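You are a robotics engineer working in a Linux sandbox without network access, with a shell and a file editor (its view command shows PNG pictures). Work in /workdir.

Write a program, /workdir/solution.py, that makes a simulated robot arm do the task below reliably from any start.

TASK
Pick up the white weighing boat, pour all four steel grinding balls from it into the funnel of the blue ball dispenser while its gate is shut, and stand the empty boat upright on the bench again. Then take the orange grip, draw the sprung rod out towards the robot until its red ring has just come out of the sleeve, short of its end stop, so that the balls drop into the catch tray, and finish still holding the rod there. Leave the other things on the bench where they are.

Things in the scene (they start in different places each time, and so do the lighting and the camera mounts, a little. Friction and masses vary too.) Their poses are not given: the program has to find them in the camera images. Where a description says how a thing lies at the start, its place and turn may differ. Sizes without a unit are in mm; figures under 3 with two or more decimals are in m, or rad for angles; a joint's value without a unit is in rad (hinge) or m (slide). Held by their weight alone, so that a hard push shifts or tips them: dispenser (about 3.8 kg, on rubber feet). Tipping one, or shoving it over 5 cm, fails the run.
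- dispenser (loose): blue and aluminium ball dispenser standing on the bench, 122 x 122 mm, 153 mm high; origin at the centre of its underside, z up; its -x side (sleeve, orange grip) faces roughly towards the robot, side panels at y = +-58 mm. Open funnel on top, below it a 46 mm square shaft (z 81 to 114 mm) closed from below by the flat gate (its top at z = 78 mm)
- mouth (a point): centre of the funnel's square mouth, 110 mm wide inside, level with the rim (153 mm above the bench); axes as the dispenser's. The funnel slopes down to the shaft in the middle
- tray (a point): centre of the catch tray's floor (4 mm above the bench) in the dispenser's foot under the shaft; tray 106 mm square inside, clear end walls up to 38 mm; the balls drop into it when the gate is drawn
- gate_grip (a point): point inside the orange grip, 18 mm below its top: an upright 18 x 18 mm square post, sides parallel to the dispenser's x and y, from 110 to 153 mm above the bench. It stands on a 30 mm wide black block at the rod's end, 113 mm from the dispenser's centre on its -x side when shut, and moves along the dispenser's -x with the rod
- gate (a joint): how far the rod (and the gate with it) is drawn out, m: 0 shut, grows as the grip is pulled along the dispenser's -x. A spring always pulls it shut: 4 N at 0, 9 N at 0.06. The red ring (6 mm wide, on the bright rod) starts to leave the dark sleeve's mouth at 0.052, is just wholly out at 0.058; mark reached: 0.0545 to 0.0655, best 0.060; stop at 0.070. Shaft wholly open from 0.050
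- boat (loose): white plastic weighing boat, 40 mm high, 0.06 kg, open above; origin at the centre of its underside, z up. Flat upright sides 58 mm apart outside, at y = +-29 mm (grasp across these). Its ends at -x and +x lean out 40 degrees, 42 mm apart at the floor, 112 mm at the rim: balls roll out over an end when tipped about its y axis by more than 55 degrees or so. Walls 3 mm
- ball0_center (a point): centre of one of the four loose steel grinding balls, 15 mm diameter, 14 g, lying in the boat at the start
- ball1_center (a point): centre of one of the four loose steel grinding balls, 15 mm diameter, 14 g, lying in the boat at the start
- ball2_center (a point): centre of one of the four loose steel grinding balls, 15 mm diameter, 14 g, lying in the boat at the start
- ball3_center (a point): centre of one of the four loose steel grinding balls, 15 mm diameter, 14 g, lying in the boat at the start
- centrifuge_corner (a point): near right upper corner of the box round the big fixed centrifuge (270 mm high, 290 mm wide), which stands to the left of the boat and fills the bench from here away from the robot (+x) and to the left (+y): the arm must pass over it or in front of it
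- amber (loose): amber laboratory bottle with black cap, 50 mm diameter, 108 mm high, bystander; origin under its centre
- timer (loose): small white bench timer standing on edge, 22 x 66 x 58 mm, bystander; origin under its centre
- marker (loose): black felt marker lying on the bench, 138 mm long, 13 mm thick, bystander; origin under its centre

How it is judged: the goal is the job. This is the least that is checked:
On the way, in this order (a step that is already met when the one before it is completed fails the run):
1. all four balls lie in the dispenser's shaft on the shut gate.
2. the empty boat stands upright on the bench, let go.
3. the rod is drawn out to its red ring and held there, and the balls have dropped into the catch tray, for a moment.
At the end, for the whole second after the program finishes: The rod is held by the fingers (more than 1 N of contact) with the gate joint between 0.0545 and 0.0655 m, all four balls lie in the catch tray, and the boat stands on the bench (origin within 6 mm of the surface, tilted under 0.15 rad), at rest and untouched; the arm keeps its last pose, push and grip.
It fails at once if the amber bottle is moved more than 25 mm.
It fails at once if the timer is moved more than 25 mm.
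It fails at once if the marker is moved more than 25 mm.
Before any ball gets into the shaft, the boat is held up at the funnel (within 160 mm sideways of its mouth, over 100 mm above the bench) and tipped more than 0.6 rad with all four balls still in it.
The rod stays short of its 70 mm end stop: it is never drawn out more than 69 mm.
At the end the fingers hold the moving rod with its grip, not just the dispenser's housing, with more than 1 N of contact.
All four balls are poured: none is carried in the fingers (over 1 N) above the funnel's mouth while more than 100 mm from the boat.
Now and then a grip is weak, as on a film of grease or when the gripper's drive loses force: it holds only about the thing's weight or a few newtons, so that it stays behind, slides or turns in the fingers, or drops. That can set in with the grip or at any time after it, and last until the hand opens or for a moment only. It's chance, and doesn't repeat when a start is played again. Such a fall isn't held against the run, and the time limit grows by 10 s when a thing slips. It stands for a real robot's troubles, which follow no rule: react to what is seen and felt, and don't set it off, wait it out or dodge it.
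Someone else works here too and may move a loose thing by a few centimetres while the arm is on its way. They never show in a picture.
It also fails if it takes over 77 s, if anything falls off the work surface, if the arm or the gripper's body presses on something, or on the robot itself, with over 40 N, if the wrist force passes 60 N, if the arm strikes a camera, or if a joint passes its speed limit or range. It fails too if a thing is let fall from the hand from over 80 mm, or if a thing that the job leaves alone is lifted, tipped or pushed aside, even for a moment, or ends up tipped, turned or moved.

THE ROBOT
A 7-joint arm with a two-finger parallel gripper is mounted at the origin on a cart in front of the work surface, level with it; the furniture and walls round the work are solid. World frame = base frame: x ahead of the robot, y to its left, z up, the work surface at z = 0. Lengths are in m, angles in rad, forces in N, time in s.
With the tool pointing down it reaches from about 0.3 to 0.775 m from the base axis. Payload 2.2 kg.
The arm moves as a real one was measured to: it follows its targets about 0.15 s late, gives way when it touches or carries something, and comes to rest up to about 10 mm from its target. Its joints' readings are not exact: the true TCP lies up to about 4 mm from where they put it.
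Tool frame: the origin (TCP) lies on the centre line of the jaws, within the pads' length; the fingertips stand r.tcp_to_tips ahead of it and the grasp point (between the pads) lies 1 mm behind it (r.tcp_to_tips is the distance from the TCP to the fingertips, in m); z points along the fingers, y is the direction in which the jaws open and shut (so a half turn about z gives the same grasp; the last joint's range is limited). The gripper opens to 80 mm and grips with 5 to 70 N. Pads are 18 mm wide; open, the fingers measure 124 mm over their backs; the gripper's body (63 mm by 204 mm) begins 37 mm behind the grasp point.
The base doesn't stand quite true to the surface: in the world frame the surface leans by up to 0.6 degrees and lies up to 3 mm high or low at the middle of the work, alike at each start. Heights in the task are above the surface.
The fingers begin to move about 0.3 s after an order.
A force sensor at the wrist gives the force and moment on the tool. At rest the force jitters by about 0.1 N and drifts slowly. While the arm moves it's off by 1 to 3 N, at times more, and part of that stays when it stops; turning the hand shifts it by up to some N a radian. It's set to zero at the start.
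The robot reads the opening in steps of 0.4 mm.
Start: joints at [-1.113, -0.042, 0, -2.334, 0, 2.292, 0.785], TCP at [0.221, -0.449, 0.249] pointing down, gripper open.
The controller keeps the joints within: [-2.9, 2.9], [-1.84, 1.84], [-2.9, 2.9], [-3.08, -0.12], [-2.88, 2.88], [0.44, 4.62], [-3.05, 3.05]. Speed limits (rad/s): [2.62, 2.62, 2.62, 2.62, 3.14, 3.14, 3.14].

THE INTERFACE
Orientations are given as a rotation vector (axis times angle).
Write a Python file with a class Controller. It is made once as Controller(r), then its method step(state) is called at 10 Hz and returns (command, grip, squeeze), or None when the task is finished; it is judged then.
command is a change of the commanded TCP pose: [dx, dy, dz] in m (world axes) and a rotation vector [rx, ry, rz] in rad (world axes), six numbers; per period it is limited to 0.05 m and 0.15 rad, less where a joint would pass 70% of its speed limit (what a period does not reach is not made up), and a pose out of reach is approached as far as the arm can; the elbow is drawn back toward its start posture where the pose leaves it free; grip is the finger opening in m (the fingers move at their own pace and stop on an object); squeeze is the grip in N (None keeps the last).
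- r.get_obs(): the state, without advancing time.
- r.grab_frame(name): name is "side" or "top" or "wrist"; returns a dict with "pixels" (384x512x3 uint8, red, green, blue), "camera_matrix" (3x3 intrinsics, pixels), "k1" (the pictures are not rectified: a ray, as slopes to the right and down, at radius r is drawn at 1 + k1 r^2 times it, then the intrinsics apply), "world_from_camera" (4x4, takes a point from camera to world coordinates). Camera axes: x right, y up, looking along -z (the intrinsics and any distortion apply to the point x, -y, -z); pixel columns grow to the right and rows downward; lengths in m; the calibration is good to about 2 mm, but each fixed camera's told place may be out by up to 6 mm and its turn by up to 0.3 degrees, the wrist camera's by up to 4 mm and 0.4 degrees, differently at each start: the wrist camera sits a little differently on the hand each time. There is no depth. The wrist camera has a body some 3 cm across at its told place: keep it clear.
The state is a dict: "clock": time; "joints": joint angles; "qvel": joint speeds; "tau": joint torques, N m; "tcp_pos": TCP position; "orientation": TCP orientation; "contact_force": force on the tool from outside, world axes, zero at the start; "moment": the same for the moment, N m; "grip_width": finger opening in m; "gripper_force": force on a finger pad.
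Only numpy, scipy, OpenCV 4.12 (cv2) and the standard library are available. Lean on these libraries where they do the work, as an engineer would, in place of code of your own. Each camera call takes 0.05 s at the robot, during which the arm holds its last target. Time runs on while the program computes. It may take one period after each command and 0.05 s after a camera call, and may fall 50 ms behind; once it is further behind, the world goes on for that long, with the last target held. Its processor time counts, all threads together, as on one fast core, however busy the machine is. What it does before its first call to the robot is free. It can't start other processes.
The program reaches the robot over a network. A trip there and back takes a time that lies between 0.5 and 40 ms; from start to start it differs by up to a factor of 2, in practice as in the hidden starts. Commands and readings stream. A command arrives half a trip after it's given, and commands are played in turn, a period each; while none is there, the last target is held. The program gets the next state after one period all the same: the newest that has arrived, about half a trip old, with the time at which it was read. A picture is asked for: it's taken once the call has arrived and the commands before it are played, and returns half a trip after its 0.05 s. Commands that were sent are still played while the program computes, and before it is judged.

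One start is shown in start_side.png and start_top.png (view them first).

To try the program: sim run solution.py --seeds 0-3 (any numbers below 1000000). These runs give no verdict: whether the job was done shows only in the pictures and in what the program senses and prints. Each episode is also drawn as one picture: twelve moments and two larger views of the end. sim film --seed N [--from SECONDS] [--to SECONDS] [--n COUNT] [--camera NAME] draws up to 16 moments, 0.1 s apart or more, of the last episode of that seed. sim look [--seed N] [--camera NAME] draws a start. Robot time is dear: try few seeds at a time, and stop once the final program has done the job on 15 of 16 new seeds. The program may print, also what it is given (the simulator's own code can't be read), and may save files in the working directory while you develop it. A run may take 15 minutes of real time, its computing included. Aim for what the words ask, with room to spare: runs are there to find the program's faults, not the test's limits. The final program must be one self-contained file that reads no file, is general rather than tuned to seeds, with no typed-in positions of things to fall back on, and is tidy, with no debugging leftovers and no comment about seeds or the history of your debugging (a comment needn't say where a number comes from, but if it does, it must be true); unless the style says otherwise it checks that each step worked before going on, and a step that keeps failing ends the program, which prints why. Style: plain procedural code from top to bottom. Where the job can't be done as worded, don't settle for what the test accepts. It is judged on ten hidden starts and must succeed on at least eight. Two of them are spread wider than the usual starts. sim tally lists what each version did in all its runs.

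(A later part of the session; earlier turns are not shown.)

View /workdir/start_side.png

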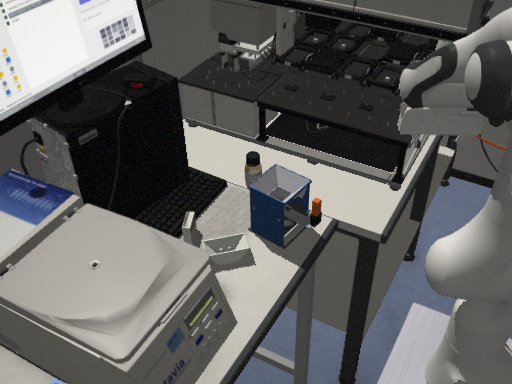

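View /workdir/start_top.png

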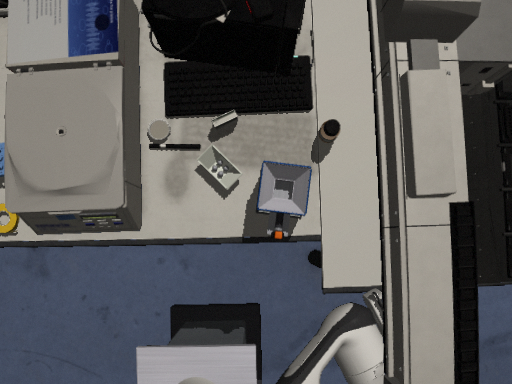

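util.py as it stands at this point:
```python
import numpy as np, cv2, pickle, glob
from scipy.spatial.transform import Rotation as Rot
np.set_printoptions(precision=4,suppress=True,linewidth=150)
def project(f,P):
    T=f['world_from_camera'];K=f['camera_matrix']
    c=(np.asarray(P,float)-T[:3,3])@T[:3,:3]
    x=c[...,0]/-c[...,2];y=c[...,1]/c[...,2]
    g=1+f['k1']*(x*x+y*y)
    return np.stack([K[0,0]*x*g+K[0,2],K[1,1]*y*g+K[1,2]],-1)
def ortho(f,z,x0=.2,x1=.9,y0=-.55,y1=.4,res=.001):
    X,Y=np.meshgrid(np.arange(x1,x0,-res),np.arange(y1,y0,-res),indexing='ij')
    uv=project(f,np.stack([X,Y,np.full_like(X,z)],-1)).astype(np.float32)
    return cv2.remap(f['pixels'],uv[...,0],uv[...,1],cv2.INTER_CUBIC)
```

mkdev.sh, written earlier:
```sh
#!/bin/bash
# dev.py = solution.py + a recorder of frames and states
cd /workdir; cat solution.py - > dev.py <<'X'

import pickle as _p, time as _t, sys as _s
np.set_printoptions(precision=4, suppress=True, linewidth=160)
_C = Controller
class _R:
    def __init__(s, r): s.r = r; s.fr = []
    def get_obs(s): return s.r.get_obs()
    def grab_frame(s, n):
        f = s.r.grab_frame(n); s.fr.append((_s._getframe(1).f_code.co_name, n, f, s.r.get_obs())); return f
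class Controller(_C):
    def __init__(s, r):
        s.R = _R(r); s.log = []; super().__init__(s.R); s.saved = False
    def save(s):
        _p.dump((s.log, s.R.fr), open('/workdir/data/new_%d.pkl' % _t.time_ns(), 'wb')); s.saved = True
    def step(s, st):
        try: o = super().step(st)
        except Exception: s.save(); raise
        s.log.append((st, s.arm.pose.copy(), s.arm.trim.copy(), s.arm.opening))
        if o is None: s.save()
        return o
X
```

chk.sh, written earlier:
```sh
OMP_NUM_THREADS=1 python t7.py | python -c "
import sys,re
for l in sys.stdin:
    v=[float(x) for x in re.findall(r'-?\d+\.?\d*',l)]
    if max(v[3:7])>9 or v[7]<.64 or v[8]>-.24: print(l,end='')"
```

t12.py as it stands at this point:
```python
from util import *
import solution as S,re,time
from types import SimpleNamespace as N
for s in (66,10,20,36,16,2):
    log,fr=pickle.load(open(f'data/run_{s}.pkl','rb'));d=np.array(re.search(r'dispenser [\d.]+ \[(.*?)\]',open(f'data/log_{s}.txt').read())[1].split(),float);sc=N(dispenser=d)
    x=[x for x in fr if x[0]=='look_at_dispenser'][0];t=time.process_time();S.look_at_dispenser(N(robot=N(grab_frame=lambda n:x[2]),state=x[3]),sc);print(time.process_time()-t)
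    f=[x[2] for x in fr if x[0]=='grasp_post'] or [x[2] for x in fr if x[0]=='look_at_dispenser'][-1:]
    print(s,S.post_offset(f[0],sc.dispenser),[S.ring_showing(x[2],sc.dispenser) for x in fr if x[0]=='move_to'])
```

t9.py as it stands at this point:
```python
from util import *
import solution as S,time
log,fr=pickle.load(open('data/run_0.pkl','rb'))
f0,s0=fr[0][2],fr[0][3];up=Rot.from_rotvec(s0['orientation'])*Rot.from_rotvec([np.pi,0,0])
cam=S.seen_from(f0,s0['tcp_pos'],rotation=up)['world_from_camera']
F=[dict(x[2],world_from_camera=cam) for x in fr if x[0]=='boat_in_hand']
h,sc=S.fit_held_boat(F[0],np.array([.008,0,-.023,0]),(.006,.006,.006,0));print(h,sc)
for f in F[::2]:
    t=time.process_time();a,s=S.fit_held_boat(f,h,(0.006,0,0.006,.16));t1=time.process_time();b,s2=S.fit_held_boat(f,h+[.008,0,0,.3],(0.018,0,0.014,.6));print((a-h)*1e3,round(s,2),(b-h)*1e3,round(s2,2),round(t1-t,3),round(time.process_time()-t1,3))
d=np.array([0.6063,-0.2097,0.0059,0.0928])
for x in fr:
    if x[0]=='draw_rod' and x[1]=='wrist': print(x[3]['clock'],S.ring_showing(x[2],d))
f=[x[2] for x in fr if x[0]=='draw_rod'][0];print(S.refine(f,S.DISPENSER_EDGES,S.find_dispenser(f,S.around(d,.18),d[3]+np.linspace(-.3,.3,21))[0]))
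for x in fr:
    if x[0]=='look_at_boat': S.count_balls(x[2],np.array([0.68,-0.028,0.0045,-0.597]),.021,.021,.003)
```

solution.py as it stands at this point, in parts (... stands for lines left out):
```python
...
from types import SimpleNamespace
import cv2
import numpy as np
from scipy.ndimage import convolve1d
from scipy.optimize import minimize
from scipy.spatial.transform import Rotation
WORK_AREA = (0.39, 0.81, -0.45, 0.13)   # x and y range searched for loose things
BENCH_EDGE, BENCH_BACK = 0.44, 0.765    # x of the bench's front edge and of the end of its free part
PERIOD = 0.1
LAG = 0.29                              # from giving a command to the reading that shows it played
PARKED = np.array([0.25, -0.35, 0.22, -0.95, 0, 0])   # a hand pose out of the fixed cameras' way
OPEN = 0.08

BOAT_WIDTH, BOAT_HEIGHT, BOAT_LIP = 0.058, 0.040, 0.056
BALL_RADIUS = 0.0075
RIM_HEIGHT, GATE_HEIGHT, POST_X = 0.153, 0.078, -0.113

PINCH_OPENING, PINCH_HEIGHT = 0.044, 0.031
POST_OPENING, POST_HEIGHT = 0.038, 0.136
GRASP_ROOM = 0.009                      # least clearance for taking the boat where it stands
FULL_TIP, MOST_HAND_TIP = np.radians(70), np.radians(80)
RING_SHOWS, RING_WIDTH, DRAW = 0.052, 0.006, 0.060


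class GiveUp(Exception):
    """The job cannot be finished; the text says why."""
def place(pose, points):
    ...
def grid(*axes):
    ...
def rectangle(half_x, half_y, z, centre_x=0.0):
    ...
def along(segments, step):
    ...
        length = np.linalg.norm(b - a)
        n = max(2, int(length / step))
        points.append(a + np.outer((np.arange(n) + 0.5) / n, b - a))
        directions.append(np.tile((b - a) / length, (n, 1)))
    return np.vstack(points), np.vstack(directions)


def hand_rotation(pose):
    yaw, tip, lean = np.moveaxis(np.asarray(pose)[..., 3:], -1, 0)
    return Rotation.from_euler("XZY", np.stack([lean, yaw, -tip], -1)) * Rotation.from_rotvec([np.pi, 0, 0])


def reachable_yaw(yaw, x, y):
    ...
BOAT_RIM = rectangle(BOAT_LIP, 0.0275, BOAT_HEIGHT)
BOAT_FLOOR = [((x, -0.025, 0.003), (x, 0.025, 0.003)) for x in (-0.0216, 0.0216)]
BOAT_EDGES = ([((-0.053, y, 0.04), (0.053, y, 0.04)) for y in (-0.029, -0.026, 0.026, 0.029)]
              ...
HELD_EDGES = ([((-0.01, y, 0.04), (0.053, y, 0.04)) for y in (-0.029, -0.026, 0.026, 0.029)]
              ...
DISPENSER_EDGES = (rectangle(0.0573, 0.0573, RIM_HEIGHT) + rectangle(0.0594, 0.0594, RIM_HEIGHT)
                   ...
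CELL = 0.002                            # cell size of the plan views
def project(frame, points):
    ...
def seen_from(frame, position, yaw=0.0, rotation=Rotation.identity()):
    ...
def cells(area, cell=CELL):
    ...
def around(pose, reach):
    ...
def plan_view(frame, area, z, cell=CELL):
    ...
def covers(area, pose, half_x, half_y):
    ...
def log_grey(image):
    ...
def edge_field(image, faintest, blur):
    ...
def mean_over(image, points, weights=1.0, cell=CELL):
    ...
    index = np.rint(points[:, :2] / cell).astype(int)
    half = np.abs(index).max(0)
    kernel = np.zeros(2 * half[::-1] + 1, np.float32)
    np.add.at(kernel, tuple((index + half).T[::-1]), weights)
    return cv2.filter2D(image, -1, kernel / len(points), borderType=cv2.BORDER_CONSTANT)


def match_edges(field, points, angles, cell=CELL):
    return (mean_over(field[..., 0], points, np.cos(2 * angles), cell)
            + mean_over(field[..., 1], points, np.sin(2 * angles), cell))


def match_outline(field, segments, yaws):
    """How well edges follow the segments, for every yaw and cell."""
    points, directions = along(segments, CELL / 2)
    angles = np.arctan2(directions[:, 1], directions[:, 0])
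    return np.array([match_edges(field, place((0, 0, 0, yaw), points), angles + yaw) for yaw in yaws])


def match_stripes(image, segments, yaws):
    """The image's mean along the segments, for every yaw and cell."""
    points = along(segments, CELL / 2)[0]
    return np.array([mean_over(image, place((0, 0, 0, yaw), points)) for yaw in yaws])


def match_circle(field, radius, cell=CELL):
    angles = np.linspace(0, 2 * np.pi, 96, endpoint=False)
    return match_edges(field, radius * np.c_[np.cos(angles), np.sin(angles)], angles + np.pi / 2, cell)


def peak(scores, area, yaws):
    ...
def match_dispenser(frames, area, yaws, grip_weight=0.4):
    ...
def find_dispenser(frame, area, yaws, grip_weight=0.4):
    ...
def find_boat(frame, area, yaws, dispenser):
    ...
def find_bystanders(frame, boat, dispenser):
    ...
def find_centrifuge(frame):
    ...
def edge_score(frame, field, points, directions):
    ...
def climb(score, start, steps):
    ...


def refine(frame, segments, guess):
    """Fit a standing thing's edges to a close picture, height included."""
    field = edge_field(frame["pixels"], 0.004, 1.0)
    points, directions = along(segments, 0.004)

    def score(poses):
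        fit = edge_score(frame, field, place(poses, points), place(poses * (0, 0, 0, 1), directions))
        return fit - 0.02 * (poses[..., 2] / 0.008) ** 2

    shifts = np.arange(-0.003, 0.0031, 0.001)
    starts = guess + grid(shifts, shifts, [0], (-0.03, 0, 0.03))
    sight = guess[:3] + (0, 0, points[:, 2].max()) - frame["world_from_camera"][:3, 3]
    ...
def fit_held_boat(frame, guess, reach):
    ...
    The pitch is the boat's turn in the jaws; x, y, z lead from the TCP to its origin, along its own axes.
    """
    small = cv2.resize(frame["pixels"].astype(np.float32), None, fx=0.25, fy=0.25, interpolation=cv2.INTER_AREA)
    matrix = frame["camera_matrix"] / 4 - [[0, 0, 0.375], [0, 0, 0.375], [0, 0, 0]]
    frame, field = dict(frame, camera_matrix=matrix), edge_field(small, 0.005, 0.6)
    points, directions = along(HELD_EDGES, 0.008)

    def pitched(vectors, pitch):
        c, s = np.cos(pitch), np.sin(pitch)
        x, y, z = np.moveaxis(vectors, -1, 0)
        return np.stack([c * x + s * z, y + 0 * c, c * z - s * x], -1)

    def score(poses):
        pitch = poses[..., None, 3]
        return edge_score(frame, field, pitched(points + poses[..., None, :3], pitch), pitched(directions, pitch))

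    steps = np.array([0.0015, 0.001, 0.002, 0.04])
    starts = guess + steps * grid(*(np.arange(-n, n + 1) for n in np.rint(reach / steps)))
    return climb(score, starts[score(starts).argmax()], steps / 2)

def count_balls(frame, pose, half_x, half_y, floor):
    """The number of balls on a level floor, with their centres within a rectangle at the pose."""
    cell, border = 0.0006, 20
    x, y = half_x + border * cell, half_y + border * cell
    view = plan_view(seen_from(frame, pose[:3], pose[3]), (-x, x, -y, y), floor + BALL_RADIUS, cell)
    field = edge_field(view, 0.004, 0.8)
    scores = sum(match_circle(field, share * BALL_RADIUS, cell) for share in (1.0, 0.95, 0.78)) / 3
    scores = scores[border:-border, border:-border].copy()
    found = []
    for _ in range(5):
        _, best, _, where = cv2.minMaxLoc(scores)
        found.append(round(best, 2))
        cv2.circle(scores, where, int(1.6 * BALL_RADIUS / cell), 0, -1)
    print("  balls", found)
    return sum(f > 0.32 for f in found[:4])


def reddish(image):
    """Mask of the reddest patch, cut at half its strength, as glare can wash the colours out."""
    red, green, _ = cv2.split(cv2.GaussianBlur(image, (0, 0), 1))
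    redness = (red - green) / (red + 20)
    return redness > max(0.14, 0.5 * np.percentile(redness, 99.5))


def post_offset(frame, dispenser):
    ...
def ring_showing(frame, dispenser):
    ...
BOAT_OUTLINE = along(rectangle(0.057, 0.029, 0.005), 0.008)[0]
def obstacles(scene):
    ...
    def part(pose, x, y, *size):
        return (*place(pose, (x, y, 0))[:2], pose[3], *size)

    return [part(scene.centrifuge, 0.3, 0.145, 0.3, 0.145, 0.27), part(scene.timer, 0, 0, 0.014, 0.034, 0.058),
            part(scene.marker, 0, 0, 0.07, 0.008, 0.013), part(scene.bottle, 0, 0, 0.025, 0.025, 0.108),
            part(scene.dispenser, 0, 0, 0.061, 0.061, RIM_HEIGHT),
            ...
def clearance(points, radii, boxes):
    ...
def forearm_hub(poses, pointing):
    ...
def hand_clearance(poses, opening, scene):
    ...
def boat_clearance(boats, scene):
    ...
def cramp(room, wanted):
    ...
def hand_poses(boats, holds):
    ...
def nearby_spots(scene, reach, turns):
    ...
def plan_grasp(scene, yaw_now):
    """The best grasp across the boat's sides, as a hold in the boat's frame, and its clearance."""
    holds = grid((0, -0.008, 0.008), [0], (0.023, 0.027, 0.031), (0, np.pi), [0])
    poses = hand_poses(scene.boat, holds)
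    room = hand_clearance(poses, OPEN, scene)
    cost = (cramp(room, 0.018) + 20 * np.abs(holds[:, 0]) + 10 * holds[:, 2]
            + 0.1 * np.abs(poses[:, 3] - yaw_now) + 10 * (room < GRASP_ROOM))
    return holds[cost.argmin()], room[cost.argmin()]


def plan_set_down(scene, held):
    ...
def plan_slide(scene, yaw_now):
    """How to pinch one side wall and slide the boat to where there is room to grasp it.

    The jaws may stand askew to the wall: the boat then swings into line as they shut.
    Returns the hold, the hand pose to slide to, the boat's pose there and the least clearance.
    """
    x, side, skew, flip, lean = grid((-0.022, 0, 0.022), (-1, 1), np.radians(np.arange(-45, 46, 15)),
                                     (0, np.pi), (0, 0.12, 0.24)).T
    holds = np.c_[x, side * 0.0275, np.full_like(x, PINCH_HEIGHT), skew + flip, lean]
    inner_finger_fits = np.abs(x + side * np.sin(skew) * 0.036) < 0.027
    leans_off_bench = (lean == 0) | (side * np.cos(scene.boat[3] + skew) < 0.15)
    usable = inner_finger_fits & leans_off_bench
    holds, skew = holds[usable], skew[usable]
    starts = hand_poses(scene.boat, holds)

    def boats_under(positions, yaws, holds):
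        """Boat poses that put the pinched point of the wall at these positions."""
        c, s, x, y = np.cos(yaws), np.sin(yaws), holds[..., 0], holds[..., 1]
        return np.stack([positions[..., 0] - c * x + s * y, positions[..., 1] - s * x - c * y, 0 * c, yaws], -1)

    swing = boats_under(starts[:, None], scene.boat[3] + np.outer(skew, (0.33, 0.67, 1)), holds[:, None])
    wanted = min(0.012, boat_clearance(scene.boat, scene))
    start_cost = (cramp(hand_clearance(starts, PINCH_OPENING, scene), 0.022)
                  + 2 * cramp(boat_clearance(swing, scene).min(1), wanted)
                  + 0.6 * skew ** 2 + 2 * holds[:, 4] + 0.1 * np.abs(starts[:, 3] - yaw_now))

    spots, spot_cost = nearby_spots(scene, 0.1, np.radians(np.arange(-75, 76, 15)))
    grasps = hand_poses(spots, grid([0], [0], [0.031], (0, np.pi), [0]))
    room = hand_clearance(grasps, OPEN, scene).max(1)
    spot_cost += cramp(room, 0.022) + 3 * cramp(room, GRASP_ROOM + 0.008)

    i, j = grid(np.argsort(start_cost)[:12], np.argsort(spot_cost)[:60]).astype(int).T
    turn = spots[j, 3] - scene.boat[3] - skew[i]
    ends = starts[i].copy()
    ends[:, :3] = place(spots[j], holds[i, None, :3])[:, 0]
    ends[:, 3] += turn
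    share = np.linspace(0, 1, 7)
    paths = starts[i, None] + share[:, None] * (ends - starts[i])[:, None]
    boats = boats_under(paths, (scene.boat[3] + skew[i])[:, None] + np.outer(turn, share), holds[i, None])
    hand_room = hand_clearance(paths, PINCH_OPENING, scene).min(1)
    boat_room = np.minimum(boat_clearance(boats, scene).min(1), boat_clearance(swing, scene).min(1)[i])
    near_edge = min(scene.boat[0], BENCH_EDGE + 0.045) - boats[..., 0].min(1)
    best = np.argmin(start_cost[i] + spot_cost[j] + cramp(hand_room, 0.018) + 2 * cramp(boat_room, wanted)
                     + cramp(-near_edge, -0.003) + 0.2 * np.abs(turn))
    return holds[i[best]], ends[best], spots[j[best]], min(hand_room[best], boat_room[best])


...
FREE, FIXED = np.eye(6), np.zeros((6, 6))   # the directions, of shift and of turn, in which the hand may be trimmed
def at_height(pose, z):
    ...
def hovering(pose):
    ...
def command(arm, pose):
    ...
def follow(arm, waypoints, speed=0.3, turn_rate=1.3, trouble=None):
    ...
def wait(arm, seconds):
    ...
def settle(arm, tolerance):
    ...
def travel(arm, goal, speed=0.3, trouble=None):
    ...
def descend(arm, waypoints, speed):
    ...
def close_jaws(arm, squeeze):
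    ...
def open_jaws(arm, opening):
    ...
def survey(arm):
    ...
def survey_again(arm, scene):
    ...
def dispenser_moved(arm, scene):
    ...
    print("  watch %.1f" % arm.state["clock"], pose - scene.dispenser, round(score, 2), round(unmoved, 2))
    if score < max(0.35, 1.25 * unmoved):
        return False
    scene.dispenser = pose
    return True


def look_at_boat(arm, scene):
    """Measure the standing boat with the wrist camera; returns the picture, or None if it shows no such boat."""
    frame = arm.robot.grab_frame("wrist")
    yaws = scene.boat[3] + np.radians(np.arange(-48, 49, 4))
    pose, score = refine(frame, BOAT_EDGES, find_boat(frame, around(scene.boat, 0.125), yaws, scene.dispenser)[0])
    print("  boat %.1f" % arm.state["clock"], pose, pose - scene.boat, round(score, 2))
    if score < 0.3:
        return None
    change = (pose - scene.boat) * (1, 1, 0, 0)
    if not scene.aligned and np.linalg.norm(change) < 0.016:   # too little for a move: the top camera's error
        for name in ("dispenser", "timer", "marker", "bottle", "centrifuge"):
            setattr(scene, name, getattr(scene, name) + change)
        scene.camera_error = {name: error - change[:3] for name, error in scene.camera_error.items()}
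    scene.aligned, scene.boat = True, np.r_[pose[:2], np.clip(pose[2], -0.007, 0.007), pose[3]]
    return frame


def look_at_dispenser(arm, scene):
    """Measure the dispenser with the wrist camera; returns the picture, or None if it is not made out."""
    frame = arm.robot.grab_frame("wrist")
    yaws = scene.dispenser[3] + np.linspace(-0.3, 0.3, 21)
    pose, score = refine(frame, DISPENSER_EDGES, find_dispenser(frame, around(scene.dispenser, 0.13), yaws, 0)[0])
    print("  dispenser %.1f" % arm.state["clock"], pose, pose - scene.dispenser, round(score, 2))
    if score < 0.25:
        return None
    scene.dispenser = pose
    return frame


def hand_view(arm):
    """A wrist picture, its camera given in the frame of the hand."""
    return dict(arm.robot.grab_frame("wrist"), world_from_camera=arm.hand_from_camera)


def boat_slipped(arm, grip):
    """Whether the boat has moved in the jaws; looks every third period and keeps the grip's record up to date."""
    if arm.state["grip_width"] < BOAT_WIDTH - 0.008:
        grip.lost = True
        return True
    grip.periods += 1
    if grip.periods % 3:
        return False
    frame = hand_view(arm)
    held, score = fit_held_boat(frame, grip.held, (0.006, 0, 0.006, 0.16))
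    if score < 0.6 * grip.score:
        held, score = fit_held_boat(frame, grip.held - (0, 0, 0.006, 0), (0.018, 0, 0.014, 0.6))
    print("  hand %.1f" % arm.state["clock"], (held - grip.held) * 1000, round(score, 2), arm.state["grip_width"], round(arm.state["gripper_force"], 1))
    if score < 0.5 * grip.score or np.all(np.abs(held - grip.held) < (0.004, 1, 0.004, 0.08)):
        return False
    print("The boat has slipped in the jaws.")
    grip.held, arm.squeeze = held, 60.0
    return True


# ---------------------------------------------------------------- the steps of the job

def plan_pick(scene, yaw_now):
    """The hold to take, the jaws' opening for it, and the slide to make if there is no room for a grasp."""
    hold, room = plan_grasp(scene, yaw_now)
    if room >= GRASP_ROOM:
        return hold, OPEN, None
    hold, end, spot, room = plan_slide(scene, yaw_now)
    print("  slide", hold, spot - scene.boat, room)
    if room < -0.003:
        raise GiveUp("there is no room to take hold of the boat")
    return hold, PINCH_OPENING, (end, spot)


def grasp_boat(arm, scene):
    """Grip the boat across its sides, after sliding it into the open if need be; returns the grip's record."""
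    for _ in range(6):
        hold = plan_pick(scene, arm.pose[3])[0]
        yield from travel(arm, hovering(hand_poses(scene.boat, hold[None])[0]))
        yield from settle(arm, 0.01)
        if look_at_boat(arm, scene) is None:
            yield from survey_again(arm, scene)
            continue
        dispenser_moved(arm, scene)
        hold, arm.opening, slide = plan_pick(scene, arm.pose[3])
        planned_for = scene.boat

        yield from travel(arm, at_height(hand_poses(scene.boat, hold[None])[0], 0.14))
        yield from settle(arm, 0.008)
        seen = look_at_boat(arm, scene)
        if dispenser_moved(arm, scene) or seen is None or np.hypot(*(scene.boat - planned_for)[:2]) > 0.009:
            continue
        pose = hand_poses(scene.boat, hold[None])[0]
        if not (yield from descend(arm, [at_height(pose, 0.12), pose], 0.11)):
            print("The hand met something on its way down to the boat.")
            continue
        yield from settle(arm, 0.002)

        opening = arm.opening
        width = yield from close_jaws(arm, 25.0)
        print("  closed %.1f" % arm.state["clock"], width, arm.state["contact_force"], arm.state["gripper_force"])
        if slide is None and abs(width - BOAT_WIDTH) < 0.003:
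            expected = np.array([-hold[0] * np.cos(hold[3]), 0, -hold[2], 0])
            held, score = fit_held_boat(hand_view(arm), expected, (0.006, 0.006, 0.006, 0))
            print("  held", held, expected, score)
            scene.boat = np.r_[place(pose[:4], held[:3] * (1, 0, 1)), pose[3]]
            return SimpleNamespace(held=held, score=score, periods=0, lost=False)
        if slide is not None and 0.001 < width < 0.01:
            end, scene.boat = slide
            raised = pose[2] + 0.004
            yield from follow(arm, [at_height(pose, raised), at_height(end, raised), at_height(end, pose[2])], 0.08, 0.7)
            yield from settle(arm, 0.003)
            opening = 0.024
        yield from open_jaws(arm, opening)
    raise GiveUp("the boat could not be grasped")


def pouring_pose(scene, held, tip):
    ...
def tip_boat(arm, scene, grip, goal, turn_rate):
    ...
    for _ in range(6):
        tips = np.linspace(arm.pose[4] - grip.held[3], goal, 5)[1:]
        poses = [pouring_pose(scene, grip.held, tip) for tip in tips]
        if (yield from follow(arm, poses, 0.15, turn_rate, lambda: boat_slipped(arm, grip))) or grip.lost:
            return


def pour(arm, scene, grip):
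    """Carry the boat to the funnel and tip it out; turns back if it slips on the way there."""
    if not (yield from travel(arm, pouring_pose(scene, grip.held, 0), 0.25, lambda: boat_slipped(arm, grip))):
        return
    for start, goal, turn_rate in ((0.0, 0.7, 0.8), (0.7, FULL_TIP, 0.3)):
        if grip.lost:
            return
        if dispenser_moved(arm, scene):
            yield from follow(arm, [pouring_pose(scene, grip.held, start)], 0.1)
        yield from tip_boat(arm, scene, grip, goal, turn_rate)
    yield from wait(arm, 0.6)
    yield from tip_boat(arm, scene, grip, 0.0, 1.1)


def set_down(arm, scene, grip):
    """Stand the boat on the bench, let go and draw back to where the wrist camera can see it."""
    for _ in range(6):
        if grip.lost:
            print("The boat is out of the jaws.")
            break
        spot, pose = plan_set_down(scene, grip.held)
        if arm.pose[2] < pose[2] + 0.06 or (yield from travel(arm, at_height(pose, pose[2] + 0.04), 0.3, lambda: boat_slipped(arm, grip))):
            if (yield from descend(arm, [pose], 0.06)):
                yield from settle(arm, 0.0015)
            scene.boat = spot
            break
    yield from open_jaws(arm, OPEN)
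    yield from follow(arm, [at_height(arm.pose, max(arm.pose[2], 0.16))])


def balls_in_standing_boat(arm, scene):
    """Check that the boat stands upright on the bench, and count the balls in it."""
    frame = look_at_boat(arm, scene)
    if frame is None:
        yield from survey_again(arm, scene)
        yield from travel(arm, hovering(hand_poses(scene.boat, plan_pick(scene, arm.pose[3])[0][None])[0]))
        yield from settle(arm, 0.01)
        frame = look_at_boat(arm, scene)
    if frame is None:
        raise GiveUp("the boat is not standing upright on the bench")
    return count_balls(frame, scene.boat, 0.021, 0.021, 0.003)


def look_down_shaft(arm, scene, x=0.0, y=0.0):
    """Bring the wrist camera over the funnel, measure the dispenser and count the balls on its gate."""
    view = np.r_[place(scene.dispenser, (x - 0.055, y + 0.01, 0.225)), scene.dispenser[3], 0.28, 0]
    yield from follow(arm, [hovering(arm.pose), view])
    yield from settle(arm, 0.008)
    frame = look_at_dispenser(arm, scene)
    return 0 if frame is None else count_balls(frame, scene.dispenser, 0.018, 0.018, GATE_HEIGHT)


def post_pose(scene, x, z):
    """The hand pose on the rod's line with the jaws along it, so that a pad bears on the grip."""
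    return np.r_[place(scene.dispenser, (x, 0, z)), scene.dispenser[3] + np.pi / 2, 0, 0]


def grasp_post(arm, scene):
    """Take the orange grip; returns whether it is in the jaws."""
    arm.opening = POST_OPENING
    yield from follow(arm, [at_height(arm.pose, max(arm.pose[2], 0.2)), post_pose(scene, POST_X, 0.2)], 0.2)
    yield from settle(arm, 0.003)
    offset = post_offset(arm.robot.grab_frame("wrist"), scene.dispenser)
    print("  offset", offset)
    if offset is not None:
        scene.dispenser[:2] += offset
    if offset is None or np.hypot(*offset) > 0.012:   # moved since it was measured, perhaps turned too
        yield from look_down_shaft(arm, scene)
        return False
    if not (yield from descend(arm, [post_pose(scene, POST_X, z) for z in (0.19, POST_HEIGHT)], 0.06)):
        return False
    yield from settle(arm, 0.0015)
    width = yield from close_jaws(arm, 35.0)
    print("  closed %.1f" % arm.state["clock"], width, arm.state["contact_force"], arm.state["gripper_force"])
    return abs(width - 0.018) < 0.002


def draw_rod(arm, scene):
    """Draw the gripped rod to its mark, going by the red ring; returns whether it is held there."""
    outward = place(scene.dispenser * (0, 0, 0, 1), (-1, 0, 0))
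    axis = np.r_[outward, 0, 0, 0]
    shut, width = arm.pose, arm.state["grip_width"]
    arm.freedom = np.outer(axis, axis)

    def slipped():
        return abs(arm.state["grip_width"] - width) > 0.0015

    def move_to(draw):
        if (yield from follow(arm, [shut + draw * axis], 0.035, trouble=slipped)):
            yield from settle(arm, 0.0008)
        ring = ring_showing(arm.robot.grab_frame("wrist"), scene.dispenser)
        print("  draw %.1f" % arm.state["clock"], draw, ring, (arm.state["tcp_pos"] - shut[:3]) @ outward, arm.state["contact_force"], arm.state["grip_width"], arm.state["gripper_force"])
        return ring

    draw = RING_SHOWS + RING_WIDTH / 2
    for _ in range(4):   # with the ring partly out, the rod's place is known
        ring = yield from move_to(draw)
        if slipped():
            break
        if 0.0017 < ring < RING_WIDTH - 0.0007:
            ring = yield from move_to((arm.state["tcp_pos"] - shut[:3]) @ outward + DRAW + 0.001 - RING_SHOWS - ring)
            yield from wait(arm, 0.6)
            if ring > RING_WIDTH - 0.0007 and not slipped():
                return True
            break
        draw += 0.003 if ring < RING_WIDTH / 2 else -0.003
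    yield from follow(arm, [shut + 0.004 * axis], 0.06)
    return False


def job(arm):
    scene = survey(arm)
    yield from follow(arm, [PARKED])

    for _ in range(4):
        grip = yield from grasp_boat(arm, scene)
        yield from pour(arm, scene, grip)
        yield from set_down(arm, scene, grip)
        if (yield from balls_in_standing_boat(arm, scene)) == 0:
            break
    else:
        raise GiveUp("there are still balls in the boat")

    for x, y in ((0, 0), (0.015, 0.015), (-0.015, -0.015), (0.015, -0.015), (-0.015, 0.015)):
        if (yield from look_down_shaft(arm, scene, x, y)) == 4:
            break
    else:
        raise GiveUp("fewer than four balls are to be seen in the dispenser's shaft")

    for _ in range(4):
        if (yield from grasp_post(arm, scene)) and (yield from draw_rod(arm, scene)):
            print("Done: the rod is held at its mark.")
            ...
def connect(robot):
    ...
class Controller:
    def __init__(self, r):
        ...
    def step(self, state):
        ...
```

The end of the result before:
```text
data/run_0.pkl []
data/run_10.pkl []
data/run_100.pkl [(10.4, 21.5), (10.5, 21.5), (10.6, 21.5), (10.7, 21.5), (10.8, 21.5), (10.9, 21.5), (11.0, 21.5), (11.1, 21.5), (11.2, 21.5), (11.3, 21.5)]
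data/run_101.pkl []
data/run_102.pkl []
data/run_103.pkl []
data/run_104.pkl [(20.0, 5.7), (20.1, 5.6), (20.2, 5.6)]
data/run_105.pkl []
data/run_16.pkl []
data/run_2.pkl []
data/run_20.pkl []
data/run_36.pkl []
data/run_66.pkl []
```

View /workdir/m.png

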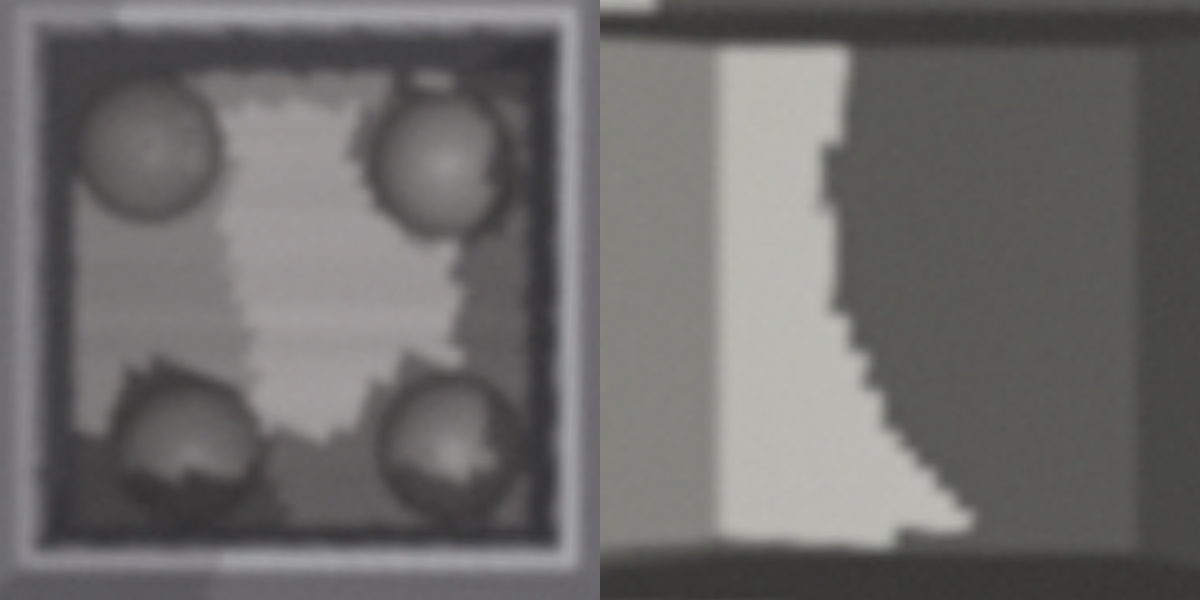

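```bash
cd /workdir; cat > t13.py <<'E'
from util import *
import solution as S,re
from types import SimpleNamespace as N
D=[];H=[]
for p in sorted(glob.glob('data/run_[0-9]*.pkl')):
    s=p[9:-4]
    if s=='0':continue
    log,fr=pickle.load(open(p,'rb'));txt=open(f'data/log_{s}.txt').read()
    g=lambda k:[np.array(m.split(),float) for m in re.findall(k+r' [\d.]+ \[(.*?)\]',txt)]
    f=[x[2] for x in fr if x[0]=='look_at_dispenser'][0];d=S.refine(f,S.DISPENSER_EDGES,g('dispenser')[0]*[1,1,0,1])[0];D.append((f,d,.018,.078,4,'shaft'))
    B=[x[2] for x in fr if x[0]=='look_at_boat'];P=g('boat')
    D.append((B[-1],P[-1],.021,.003,0,'empty'));D.append((B[-2],P[-2],.021,.003,4,'full'))
pickle.dump(D,open('data/balls.pkl','wb'))
def sc(frame,pose,h,floor,radii,pw,faint=.004,blur=.8):
    cell,border=.0006,20;x=h+border*cell
    F=S.edge_field(S.plan_view(S.seen_from(frame,pose[:3],pose[3]),(-x,x,-x,x),floor+.0075,cell),faint,blur)
    a=np.linspace(0,2*np.pi,96,endpoint=False);w=np.abs(np.sin(2*a))**pw;w/=w.mean();t=0
    for r in radii:
        P=r*.0075*np.c_[np.cos(a),np.sin(a)];t=t+S.mean_over(F[...,0],P,-w*np.cos(2*a),cell)+S.mean_over(F[...,1],P,-w*np.sin(2*a),cell)
    t=t[border:-border,border:-border]/len(radii);o=[]
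    for _ in range(5):
        _,b,_,q=cv2.minMaxLoc(t);o.append(b);cv2.circle(t,q,20,-1,-1)
    return o
for radii in((1,.95,.78),(1,.95),(1,.93,.85,.75,.6)):
  for pw in(0,1,2):
    R=[(sc(*d[:4],radii,pw),d) for d in D]
    print(radii,pw,{k:(np.sort([r[3] for r,d in R if d[5]==k and d[4]])[:3].round(2).tolist(),np.sort([r[d[4]] for r,d in R if d[5]==k])[-3:].round(2).tolist()) for k in('shaft','full','empty')})
E
python t13.py
```

```text
(1, 0.95, 0.78) 0 {'shaft': ([0.34, 0.38, 0.4], [0.24, 0.28, 0.32]), 'full': ([0.27, 0.37, 0.39], [0.24, 0.24, 0.24]), 'empty': ([], [0.24, 0.25, 0.28])}
(1, 0.95, 0.78) 1 {'shaft': ([0.36, 0.37, 0.37], [0.21, 0.21, 0.29]), 'full': ([0.3, 0.38, 0.39], [0.23, 0.26, 0.3]), 'empty': ([], [0.22, 0.22, 0.25])}
(1, 0.95, 0.78) 2 {'shaft': ([0.36, 0.36, 0.36], [0.19, 0.22, 0.28]), 'full': ([0.3, 0.36, 0.38], [0.27, 0.32, 0.34]), 'empty': ([], [0.21, 0.21, 0.23])}
(1, 0.95) 0 {'shaft': ([0.37, 0.4, 0.42], [0.29, 0.33, 0.35]), 'full': ([0.27, 0.41, 0.41], [0.27, 0.27, 0.28]), 'empty': ([], [0.28, 0.29, 0.29])}
(1, 0.95) 1 {'shaft': ([0.37, 0.37, 0.37], [0.26, 0.27, 0.31]), 'full': ([0.28, 0.35, 0.39], [0.29, 0.3, 0.33]), 'empty': ([], [0.27, 0.27, 0.29])}
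(1, 0.95) 2 {'shaft': ([0.34, 0.37, 0.37], [0.25, 0.28, 0.31]), 'full': ([0.28, 0.37, 0.39], [0.34, 0.36, 0.4]), 'empty': ([], [0.27, 0.28, 0.29])}
(1, 0.93, 0.85, 0.75, 0.6) 0 {'shaft': ([0.35, 0.37, 0.39], [0.23, 0.24, 0.28]), 'full': ([0.27, 0.34, 0.37], [0.19, 0.21, 0.24]), 'empty': ([], [0.21, 0.21, 0.24])}
(1, 0.93, 0.85, 0.75, 0.6) 1 {'shaft': ([0.35, 0.37, 0.39], [0.19, 0.19, 0.26]), 'full': ([0.3, 0.34, 0.38], [0.23, 0.24, 0.24]), 'empty': ([], [0.18, 0.2, 0.21])}
(1, 0.93, 0.85, 0.75, 0.6) 2 {'shaft': ([0.35, 0.37, 0.39], [0.18, 0.18, 0.25]), 'full': ([0.31, 0.35, 0.39], [0.25, 0.26, 0.27]), 'empty': ([], [0.17, 0.2, 0.2])}
```

```bash
cd /workdir; python - <<'E'
import re
s=open('solution.py').read()
def rep(a,b):
    global s
    assert a in s,a
    s=s.replace(a,b)
def between(a,b,new):
    global s
    i=s.index(a);j=s.index(b,i);s=s[:i]+new+s[j:]
s=re.sub(r'\n *print\("  .*','',s)
between('def match_edges','def match_outline','''def match_edges(field, points, angles, weights=1.0, cell=CELL):
    """For each cell, how well edges run at these angles through the points set off from it."""
    return (mean_over(field[..., 0], points, weights * np.cos(2 * angles), cell)
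            + mean_over(field[..., 1], points, weights * np.sin(2 * angles), cell))


''')
between('def match_circle','def peak','''def match_circle(field, radius, cell=CELL, diagonals=False):
    """How well edges follow a circle; its diagonal arcs alone cannot be matched by a box's walls."""
    angles = np.linspace(0, 2 * np.pi, 96, endpoint=False)
    weights = 2 * np.sin(2 * angles) ** 2 if diagonals else 1.0
    return match_edges(field, radius * np.c_[np.cos(angles), np.sin(angles)], angles + np.pi / 2, weights, cell)


''')
between('    scores = sum(match_circle','def reddish','''    scores = np.mean([match_circle(field, share * BALL_RADIUS, cell, True) for share in (1, 0.93, 0.85, 0.75, 0.6)], 0)
    scores = scores[border:-border, border:-border].copy()
    for count in range(4):
        _, best, _, where = cv2.minMaxLoc(scores)
        if best < 0.28:
            return count
        cv2.circle(scores, where, int(1.6 * BALL_RADIUS / cell), 0, -1)
    return 4


''')
rep('''        return edge_score(frame, field, pitched(points + poses[..., None, :3], pitch), pitched(directions, pitch))
''','''        fit = edge_score(frame, field, pitched(points + poses[..., None, :3], pitch), pitched(directions, pitch))
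        return fit * (1 - np.minimum(np.abs(poses[..., 3] - guess[3]), 0.1))   # a small turn and a shift look alike
''')
between('    def pitched(','    def score(poses):\n        pitch','')
rep('def hand_rotation(','''def pitched(vectors, pitch):
    """Vectors turned about the y axis."""
    c, s = np.cos(pitch), np.sin(pitch)
    x, y, z = np.moveaxis(vectors, -1, 0)
    return np.stack([c * x + s * z, y + 0 * c, c * z - s * x], -1)


def hand_rotation(''')
rep("            part(scene.dispenser, 0, 0, 0.061","            (BENCH_BACK + 0.11, 0, 0, 0.1, 0.5, 0.03),   # the keyboard\n            part(scene.dispenser, 0, 0, 0.061")
rep("(0, 0.12, 0.24)","(0, 0.12, 0.24, 0.34)")
rep("+ 0.1 * np.abs(poses[:, 3] - yaw_now) + 10","+ 0.1 * np.abs(poses[:, 3] - yaw_now) + 0.1 * np.abs(poses[:, 3]) + 10")
rep("room < -0.003","room < -0.005")
rep("np.radians(np.arange(-48, 49, 4))","np.radians(np.arange(-88, 89, 4))")
rep("    if score < 0.3:\n        return None\n    change","    if score < 0.38:\n        return None\n    change")
between('def boat_slipped','# ---------------------------------------------------------------- the steps','''def boat_slipped(arm, grip):
    """Whether the boat has moved in the jaws; looks every third period and keeps the grip's record up to date."""
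    if arm.state["grip_width"] < BOAT_WIDTH - 0.008:
        grip.lost = True
        return True
    grip.periods += 1
    if grip.periods % 3:
        return False
    frame = hand_view(arm)
    held, score = fit_held_boat(frame, grip.held, (0.006, 0, 0.006, 0.16))
    if score < 0.65 * grip.score:
        held, score = fit_held_boat(frame, grip.held - (0, 0, 0.006, 0), (0.018, 0, 0.014, 0.6))
    lips = [pitched(pose[:3] + (BOAT_LIP, 0, BOAT_HEIGHT), pose[3]) for pose in (held, grip.held)]
    slip = np.linalg.norm(lips[0] - lips[1])
    if score < 0.5 * grip.score or slip < 0.002:
        return False
    print(f"The boat has slipped {1000 * slip:.0f} mm in the jaws.")
    grip.held, grip.slip, arm.squeeze = held, grip.slip + slip, 60.0
    return True


''')
rep("SimpleNamespace(held=held, score=score, periods=0, lost=False)","SimpleNamespace(held=held, score=score, periods=0, slip=0.0, lost=False)")
rep("width = yield from close_jaws(arm, 25.0)","width = yield from close_jaws(arm, BOAT_SQUEEZE)")
rep("yield from close_jaws(arm, 35.0)","yield from close_jaws(arm, POST_SQUEEZE)")
rep("GRASP_ROOM = 0.009 ","BOAT_SQUEEZE, POST_SQUEEZE = 25.0, 35.0\nGRASP_ROOM = 0.009 ")
rep("""            continue
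        yield from settle(arm, 0.002)
""","""            continue
        yield from settle(arm, 0.003)
""")
between('def pour(','def look_down_shaft','''def pour(arm, scene, grip):
    """Carry the boat to the funnel and tip it out; returns False if the grip was too unsound to go on."""
    def unsound():
        low = arm.state["tcp_pos"][2] < 0.1
        boat_slipped(arm, grip)
        weak = arm.state["gripper_force"] < 0.6 * BOAT_SQUEEZE
        return grip.lost or grip.slip > 0.005 or (low and (weak or grip.slip > 0))

    if not (yield from travel(arm, pouring_pose(scene, grip.held, 0), 0.28, unsound)):
        print("The grip on the boat is unsound; putting it down.")
        return False
    for start, goal, turn_rate in ((0.0, 0.7, 0.8), (0.7, FULL_TIP, 0.3)):
        if dispenser_moved(arm, scene):
            yield from follow(arm, [pouring_pose(scene, grip.held, start)], 0.1)
        yield from tip_boat(arm, scene, grip, goal, turn_rate)
        if grip.lost:
            return False
    yield from wait(arm, 0.6)
    yield from tip_boat(arm, scene, grip, 0.0, 1.1)
    return True


def set_down(arm, scene, grip):
    """Stand the boat on the bench, let go and draw back to where the wrist camera can see it."""
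    for _ in range(8):
        scene_boat, pose = plan_set_down(scene, grip.held)
        above = at_height(pose, min(pose[2] + 0.03, max(pose[2], arm.pose[2])))
        if grip.lost or (yield from travel(arm, above, trouble=lambda: boat_slipped(arm, grip))):
            break
    else:
        yield from travel(arm, above)
    if grip.lost:
        print("The boat is out of the jaws.")
    else:
        scene.boat = scene_boat
        if (yield from descend(arm, [pose], 0.06)):
            yield from settle(arm, 0.002)
    yield from open_jaws(arm, OPEN)
    yield from follow(arm, [at_height(arm.pose, max(arm.pose[2], 0.16))])


def balls_in_standing_boat(arm, scene):
    """Check that the boat stands upright on the bench, and count the balls in it."""
    frame = look_at_boat(arm, scene)
    if frame is None:
        yield from survey_again(arm, scene)
        yield from travel(arm, hovering(np.r_[scene.boat[:3], 0, 0, 0]))
        yield from settle(arm, 0.01)
        frame = look_at_boat(arm, scene)
    if frame is None:
        raise GiveUp("the boat is not standing upright on the bench")
    return count_balls(frame, scene.boat, 0.021, 0.021, 0.003)


'''.replace('scene_boat','spot'))
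rep('def post_pose(','''def shaft_is_full(arm, scene):
    """Whether all four balls are seen on the gate; shadows can hide one, so other viewpoints are tried too."""
    for x, y in ((0, 0), (0.015, 0.015), (-0.015, -0.015), (0.015, -0.015)):
        if (yield from look_down_shaft(arm, scene, x, y)) == 4:
            return True
    return False


def post_pose(''')
rep('''def post_pose(scene, x, z):
    """The hand pose on the rod's line with the jaws along it, so that a pad bears on the grip."""
    return np.r_[place(scene.dispenser, (x, 0, z)),''','''def post_pose(scene, z):
    """The hand pose at the grip with the jaws along the rod, so that a pad bears on it.

    It lies a little outward: the jaws then shut against the spring, not against the rod's inner stop.
    """
    return np.r_[place(scene.dispenser, (POST_X - 0.003, 0, z)),''')
s=s.replace("post_pose(scene, POST_X, ","post_pose(scene, ")
rep("draw = RING_SHOWS + RING_WIDTH / 2","draw = RING_SHOWS + 0.002")
rep("""        ring = ring_showing(arm.robot.grab_frame("wrist"), scene.dispenser)
        return ring""","""        return ring_showing(arm.robot.grab_frame("wrist"), scene.dispenser)""")
rep("for _ in range(4):   # with the ring","for _ in range(5):   # with the ring")
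between('''    for _ in range(4):
        grip = yield''','''    for _ in range(4):
        if (yield from grasp_post''','''    for _ in range(4):
        grip = yield from grasp_boat(arm, scene)
        tipped = yield from pour(arm, scene, grip)
        yield from set_down(arm, scene, grip)
        empty = (yield from balls_in_standing_boat(arm, scene)) == 0
        if (tipped or empty) and (yield from shaft_is_full(arm, scene)):
            break
        if empty:
            raise GiveUp("the boat is empty, but fewer than four balls are to be seen in the shaft")
    else:
        raise GiveUp("the balls could not be poured out of the boat")

''')
open('solution.py','w').write(s)

m=open('mkdev.sh').read().replace("class Controller(_C):",'''_now = [0]
def _spy(name, show):
    f = globals()[name]
    def g(*a, **k):
        o = f(*a, **k); t = show(o, a)
        if t is not None: print('  %s %.1f' % (name, _now[0]), t)
        return o
    globals()[name] = g
_spy('refine', lambda o, a: '%s %.2f' % o)
_spy('count_balls', lambda o, a: o)
_spy('post_offset', lambda o, a: str(o))
_spy('ring_showing', lambda o, a: round(o, 4))
_spy('dispenser_moved', lambda o, a: 'MOVED' if o else None)
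_spy('plan_slide', lambda o, a: '%s %s %.4f' % (o[0], o[2] - a[0].boat, o[3]))
_spy('plan_set_down', lambda o, a: (o[0] - a[0].boat) if (o[0] != a[0].boat).any() else None)
class Controller(_C):''').replace("        try: o = super()","        _now[0] = st['clock']\n        try: o = super()")
open('mkdev.sh','w').write(m)
E
cat > t14.py <<'E'
from util import *
import solution as S
for p in sorted(glob.glob('data/run_[0-9]*.pkl')):
    log,fr=pickle.load(open(p,'rb'));f0,s0=fr[0][2],fr[0][3];up=Rot.from_rotvec(s0['orientation'])*Rot.from_rotvec([np.pi,0,0])
    cam=S.seen_from(f0,s0['tcp_pos'],rotation=up)['world_from_camera']
    F=[dict(x[2],world_from_camera=cam) for x in fr if x[0] in('hand_view','boat_in_hand') and x[3]['clock']<(37 if '104' in p else 99)]
    h,sc=S.fit_held_boat(F[0],np.array([0,0,-.026,0]),(.012,.006,.008,0));o=[]
    for f in F:
        a,s=S.fit_held_boat(f,h,(0.006,0,0.006,.16));l=[S.pitched(q[:3]+(.056,0,.04),q[3]) for q in(a,h)];o.append((np.linalg.norm(l[0]-l[1])*1e3,s/sc,abs(a[3]-h[3])))
    o=np.array(o);print(p,h,'%.2f'%sc,'max slip %.1f  min ratio %.2f max pitch %.2f'%(o[:,0].max(),o[:,1].min(),o[:,2].max()))
E
OMP_NUM_THREADS=1 python t14.py; sh chk.sh
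```

```text
data/run_0.pkl [ 0.0077 -0.0019 -0.0235 -0.0049] 0.51 max slip 0.6  min ratio 0.88 max pitch 0.01
data/run_10.pkl [-0.0011  0.0019 -0.0217  0.0026] 0.47 max slip 2.6  min ratio 0.92 max pitch 0.07
data/run_100.pkl [ 0.0012  0.0002 -0.0231  0.    ] 0.54 max slip 0.5  min ratio 0.84 max pitch 0.01
data/run_101.pkl [ 0.0001 -0.0007 -0.0318 -0.0006] 0.59 max slip 0.6  min ratio 0.85 max pitch 0.01
data/run_102.pkl [-0.0007  0.0004 -0.0222  0.0159] 0.49 max slip 0.7  min ratio 0.81 max pitch 0.02
data/run_103.pkl [-0.0008 -0.0021 -0.0227  0.0051] 0.52 max slip 0.4  min ratio 0.89 max pitch 0.00
data/run_104.pkl [-0.007   0.0008 -0.0222  0.0019] 0.49 max slip 2.7  min ratio 0.86 max pitch 0.01
data/run_105.pkl [ 0.0005 -0.0035 -0.0219 -0.0011] 0.50 max slip 0.3  min ratio 0.92 max pitch 0.00
data/run_16.pkl [-0.0008  0.0001 -0.031  -0.0054] 0.55 max slip 0.8  min ratio 0.91 max pitch 0.01
data/run_2.pkl [ 0.0088 -0.0005 -0.0221 -0.    ] 0.58 max slip 0.9  min ratio 0.84 max pitch 0.03
data/run_20.pkl [ 0.0014 -0.0006 -0.0224  0.0134] 0.52 max slip 0.7  min ratio 0.82 max pitch 0.01
data/run_36.pkl [ 0.0002 -0.0018 -0.0223 -0.0014] 0.56 max slip 0.6  min ratio 0.88 max pitch 0.02
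data/run_66.pkl [ 0.0007  0.0028 -0.0234  0.0024] 0.53 max slip 0.5  min ratio 0.89 max pitch 0.02
1 1.03 0.73 [ 2.  0. 70.  0.] [ 0.724 -0.334] [0.462 0.132] 1.05 <<<
74 1.16 0.67 [0. 2. 3. 0.] [ 0.632 -0.312] [0.46  0.134] 1.18
```

```bash
cd /workdir; python - <<'E'
s=open('solution.py').read()
a='''    held, score = fit_held_boat(frame, grip.held, (0.006, 0, 0.006, 0.16))
    if score < 0.65 * grip.score:
        held, score = fit_held_boat(frame, grip.held - (0, 0, 0.006, 0), (0.018, 0, 0.014, 0.6))
'''
assert a in s
s=s.replace(a,'''    for reach, enough in (((0, 0, 0, 0), 0.8), ((0.006, 0, 0.006, 0.16), 0.65), ((0.018, 0, 0.018, 0.6), 0)):
        held, score = fit_held_boat(frame, grip.held, reach)
        if score > enough * grip.score:
            break
''')
open('solution.py','w').write(s)
E
sed -i 's/a,s=S.fit_held_boat(f,h,(0.006,0,0.006,.16))/a,s=S.fit_held_boat(f,h,(0,0,0,0))/' t14.py; OMP_NUM_THREADS=1 python t14.py | cut -c1-20,55-
./mkdev.sh; cp dev.py inj.py; cat >> inj.py <<'E'
# exercise the recovery code: let the jaws go slack once during the lift and once during the draw
_D = Controller
class Controller(_D):
    a = b = None
    def step(s, st):
        o = super().step(st)
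        if o is None: return o
        w, t = st['grip_width'], st['clock']
        if s.a is None and .056 < w < .06 and o[1] == 0 and st['gripper_force'] > 10 and s.arm.pose[2] > .035: s.a = t
        if s.a is not None and t < s.a + .15: o = (o[0], .0595, o[2])
        if s.b is None and .017 < w < .019 and st['contact_force'][0] > 6: s.b = t
        if s.b is not None and t < s.b + .5: o = (o[0], .04, o[2])
        return o
E
sim run inj.py --seeds 106; mv data/new_* data/run_inj.pkl
```

```text
data/run_0.pkl [ 0.0max slip 0.6  min ratio 0.88 max pitch 0.01
data/run_10.pkl [-0. max slip 3.0  min ratio 0.76 max pitch 0.03
data/run_100.pkl [ 04 max slip 0.5  min ratio 0.84 max pitch 0.01
data/run_101.pkl [ 09 max slip 0.6  min ratio 0.85 max pitch 0.01
data/run_102.pkl [-09 max slip 0.7  min ratio 0.81 max pitch 0.02
data/run_103.pkl [-02 max slip 0.4  min ratio 0.89 max pitch 0.00
data/run_104.pkl [-09 max slip 2.7  min ratio 0.86 max pitch 0.00
data/run_105.pkl [ 00 max slip 0.3  min ratio 0.92 max pitch 0.00
data/run_16.pkl [-0. max slip 0.8  min ratio 0.91 max pitch 0.01
data/run_2.pkl [ 0.0max slip 0.9  min ratio 0.84 max pitch 0.03
data/run_20.pkl [ 0. max slip 0.7  min ratio 0.82 max pitch 0.01
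data/run_36.pkl [ 0. max slip 0.6  min ratio 0.88 max pitch 0.02
data/run_66.pkl [ 0. max slip 0.5  min ratio 0.89 max pitch 0.02
seed 106: ran (75.98 s, 5.17 s of it while the program computed)
  peaks (forces smoothed over 0.04 s; joint_speed as a share of its limit): {'wrist_N': 9.3, 'joint_speed': 0.56}
  printed:
      plan_slide 2.1 [0.022  0.0275 0.031  0.     0.    ] [0.     0.     0.     0.5236] 0.0231
      refine 4.1 [ 0.5516 -0.0888  0.0059  0.6243] 0.62
      plan_slide 4.1 [0.022  0.0275 0.031  0.     0.    ] [0.     0.     0.     0.5236] 0.0235
      refine 5.8 [ 0.5519 -0.0892  0.0049  0.6235] 0.61
      refine 13.0 [ 0.5516 -0.0889  0.0043  1.1559] 0.60
      refine 14.6 [ 0.552  -0.0894  0.0043  1.1527] 0.66
    The grip on the boat is unsound; putting it down.
      refine 20.8 [ 0.5524 -0.0898  0.0044  1.1539] 0.66
      count_balls 20.8 4
      refine 22.1 [ 0.5521 -0.0896  0.0041  1.1566] 0.60
      refine 23.7 [ 0.5524 -0.0899  0.0044  1.1542] 0.68
    The grip on the boat is unsound; putting it down.
    The boat has slipped 44 mm in the jaws.
      plan_set_down 27.8 [0.     0.     0.     0.2618]
      plan_set_down 28.3 [0.     0.     0.     0.2618]
    The boat is out of the jaws.
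      refine 30.4 [ 0.5639 -0.0925  0.0048  1.1509] 0.64
      count_balls 30.4 4
      refine 31.7 [ 0.5636 -0.0924  0.0046  1.153 ] 0.60
      refine 33.2 [ 0.564  -0.0927  0.0043  1.1517] 0.66
      refine 53.6 [ 0.5666 -0.0953  0.0043  1.1391] 0.67
      count_balls 53.6 0
      refine 56.0 [ 0.6342 -0.257   0.0046 -0.2604] 0.72
      count_balls 56.0 4
      post_offset 58.5 [0.0013 0.0015]
      ring_showing 63.2 0.0
    The rod was not brought to its mark; letting go of it.
      post_offset 66.8 [-0.0001 -0.    ]
      ring_showing 73.2 0.0022
      ring_showing 74.0 0.0066
    Done: the rod is held at its mark.
seed 106 drawn, picture: /workdir/pics/film_20_106.png
1 run
```

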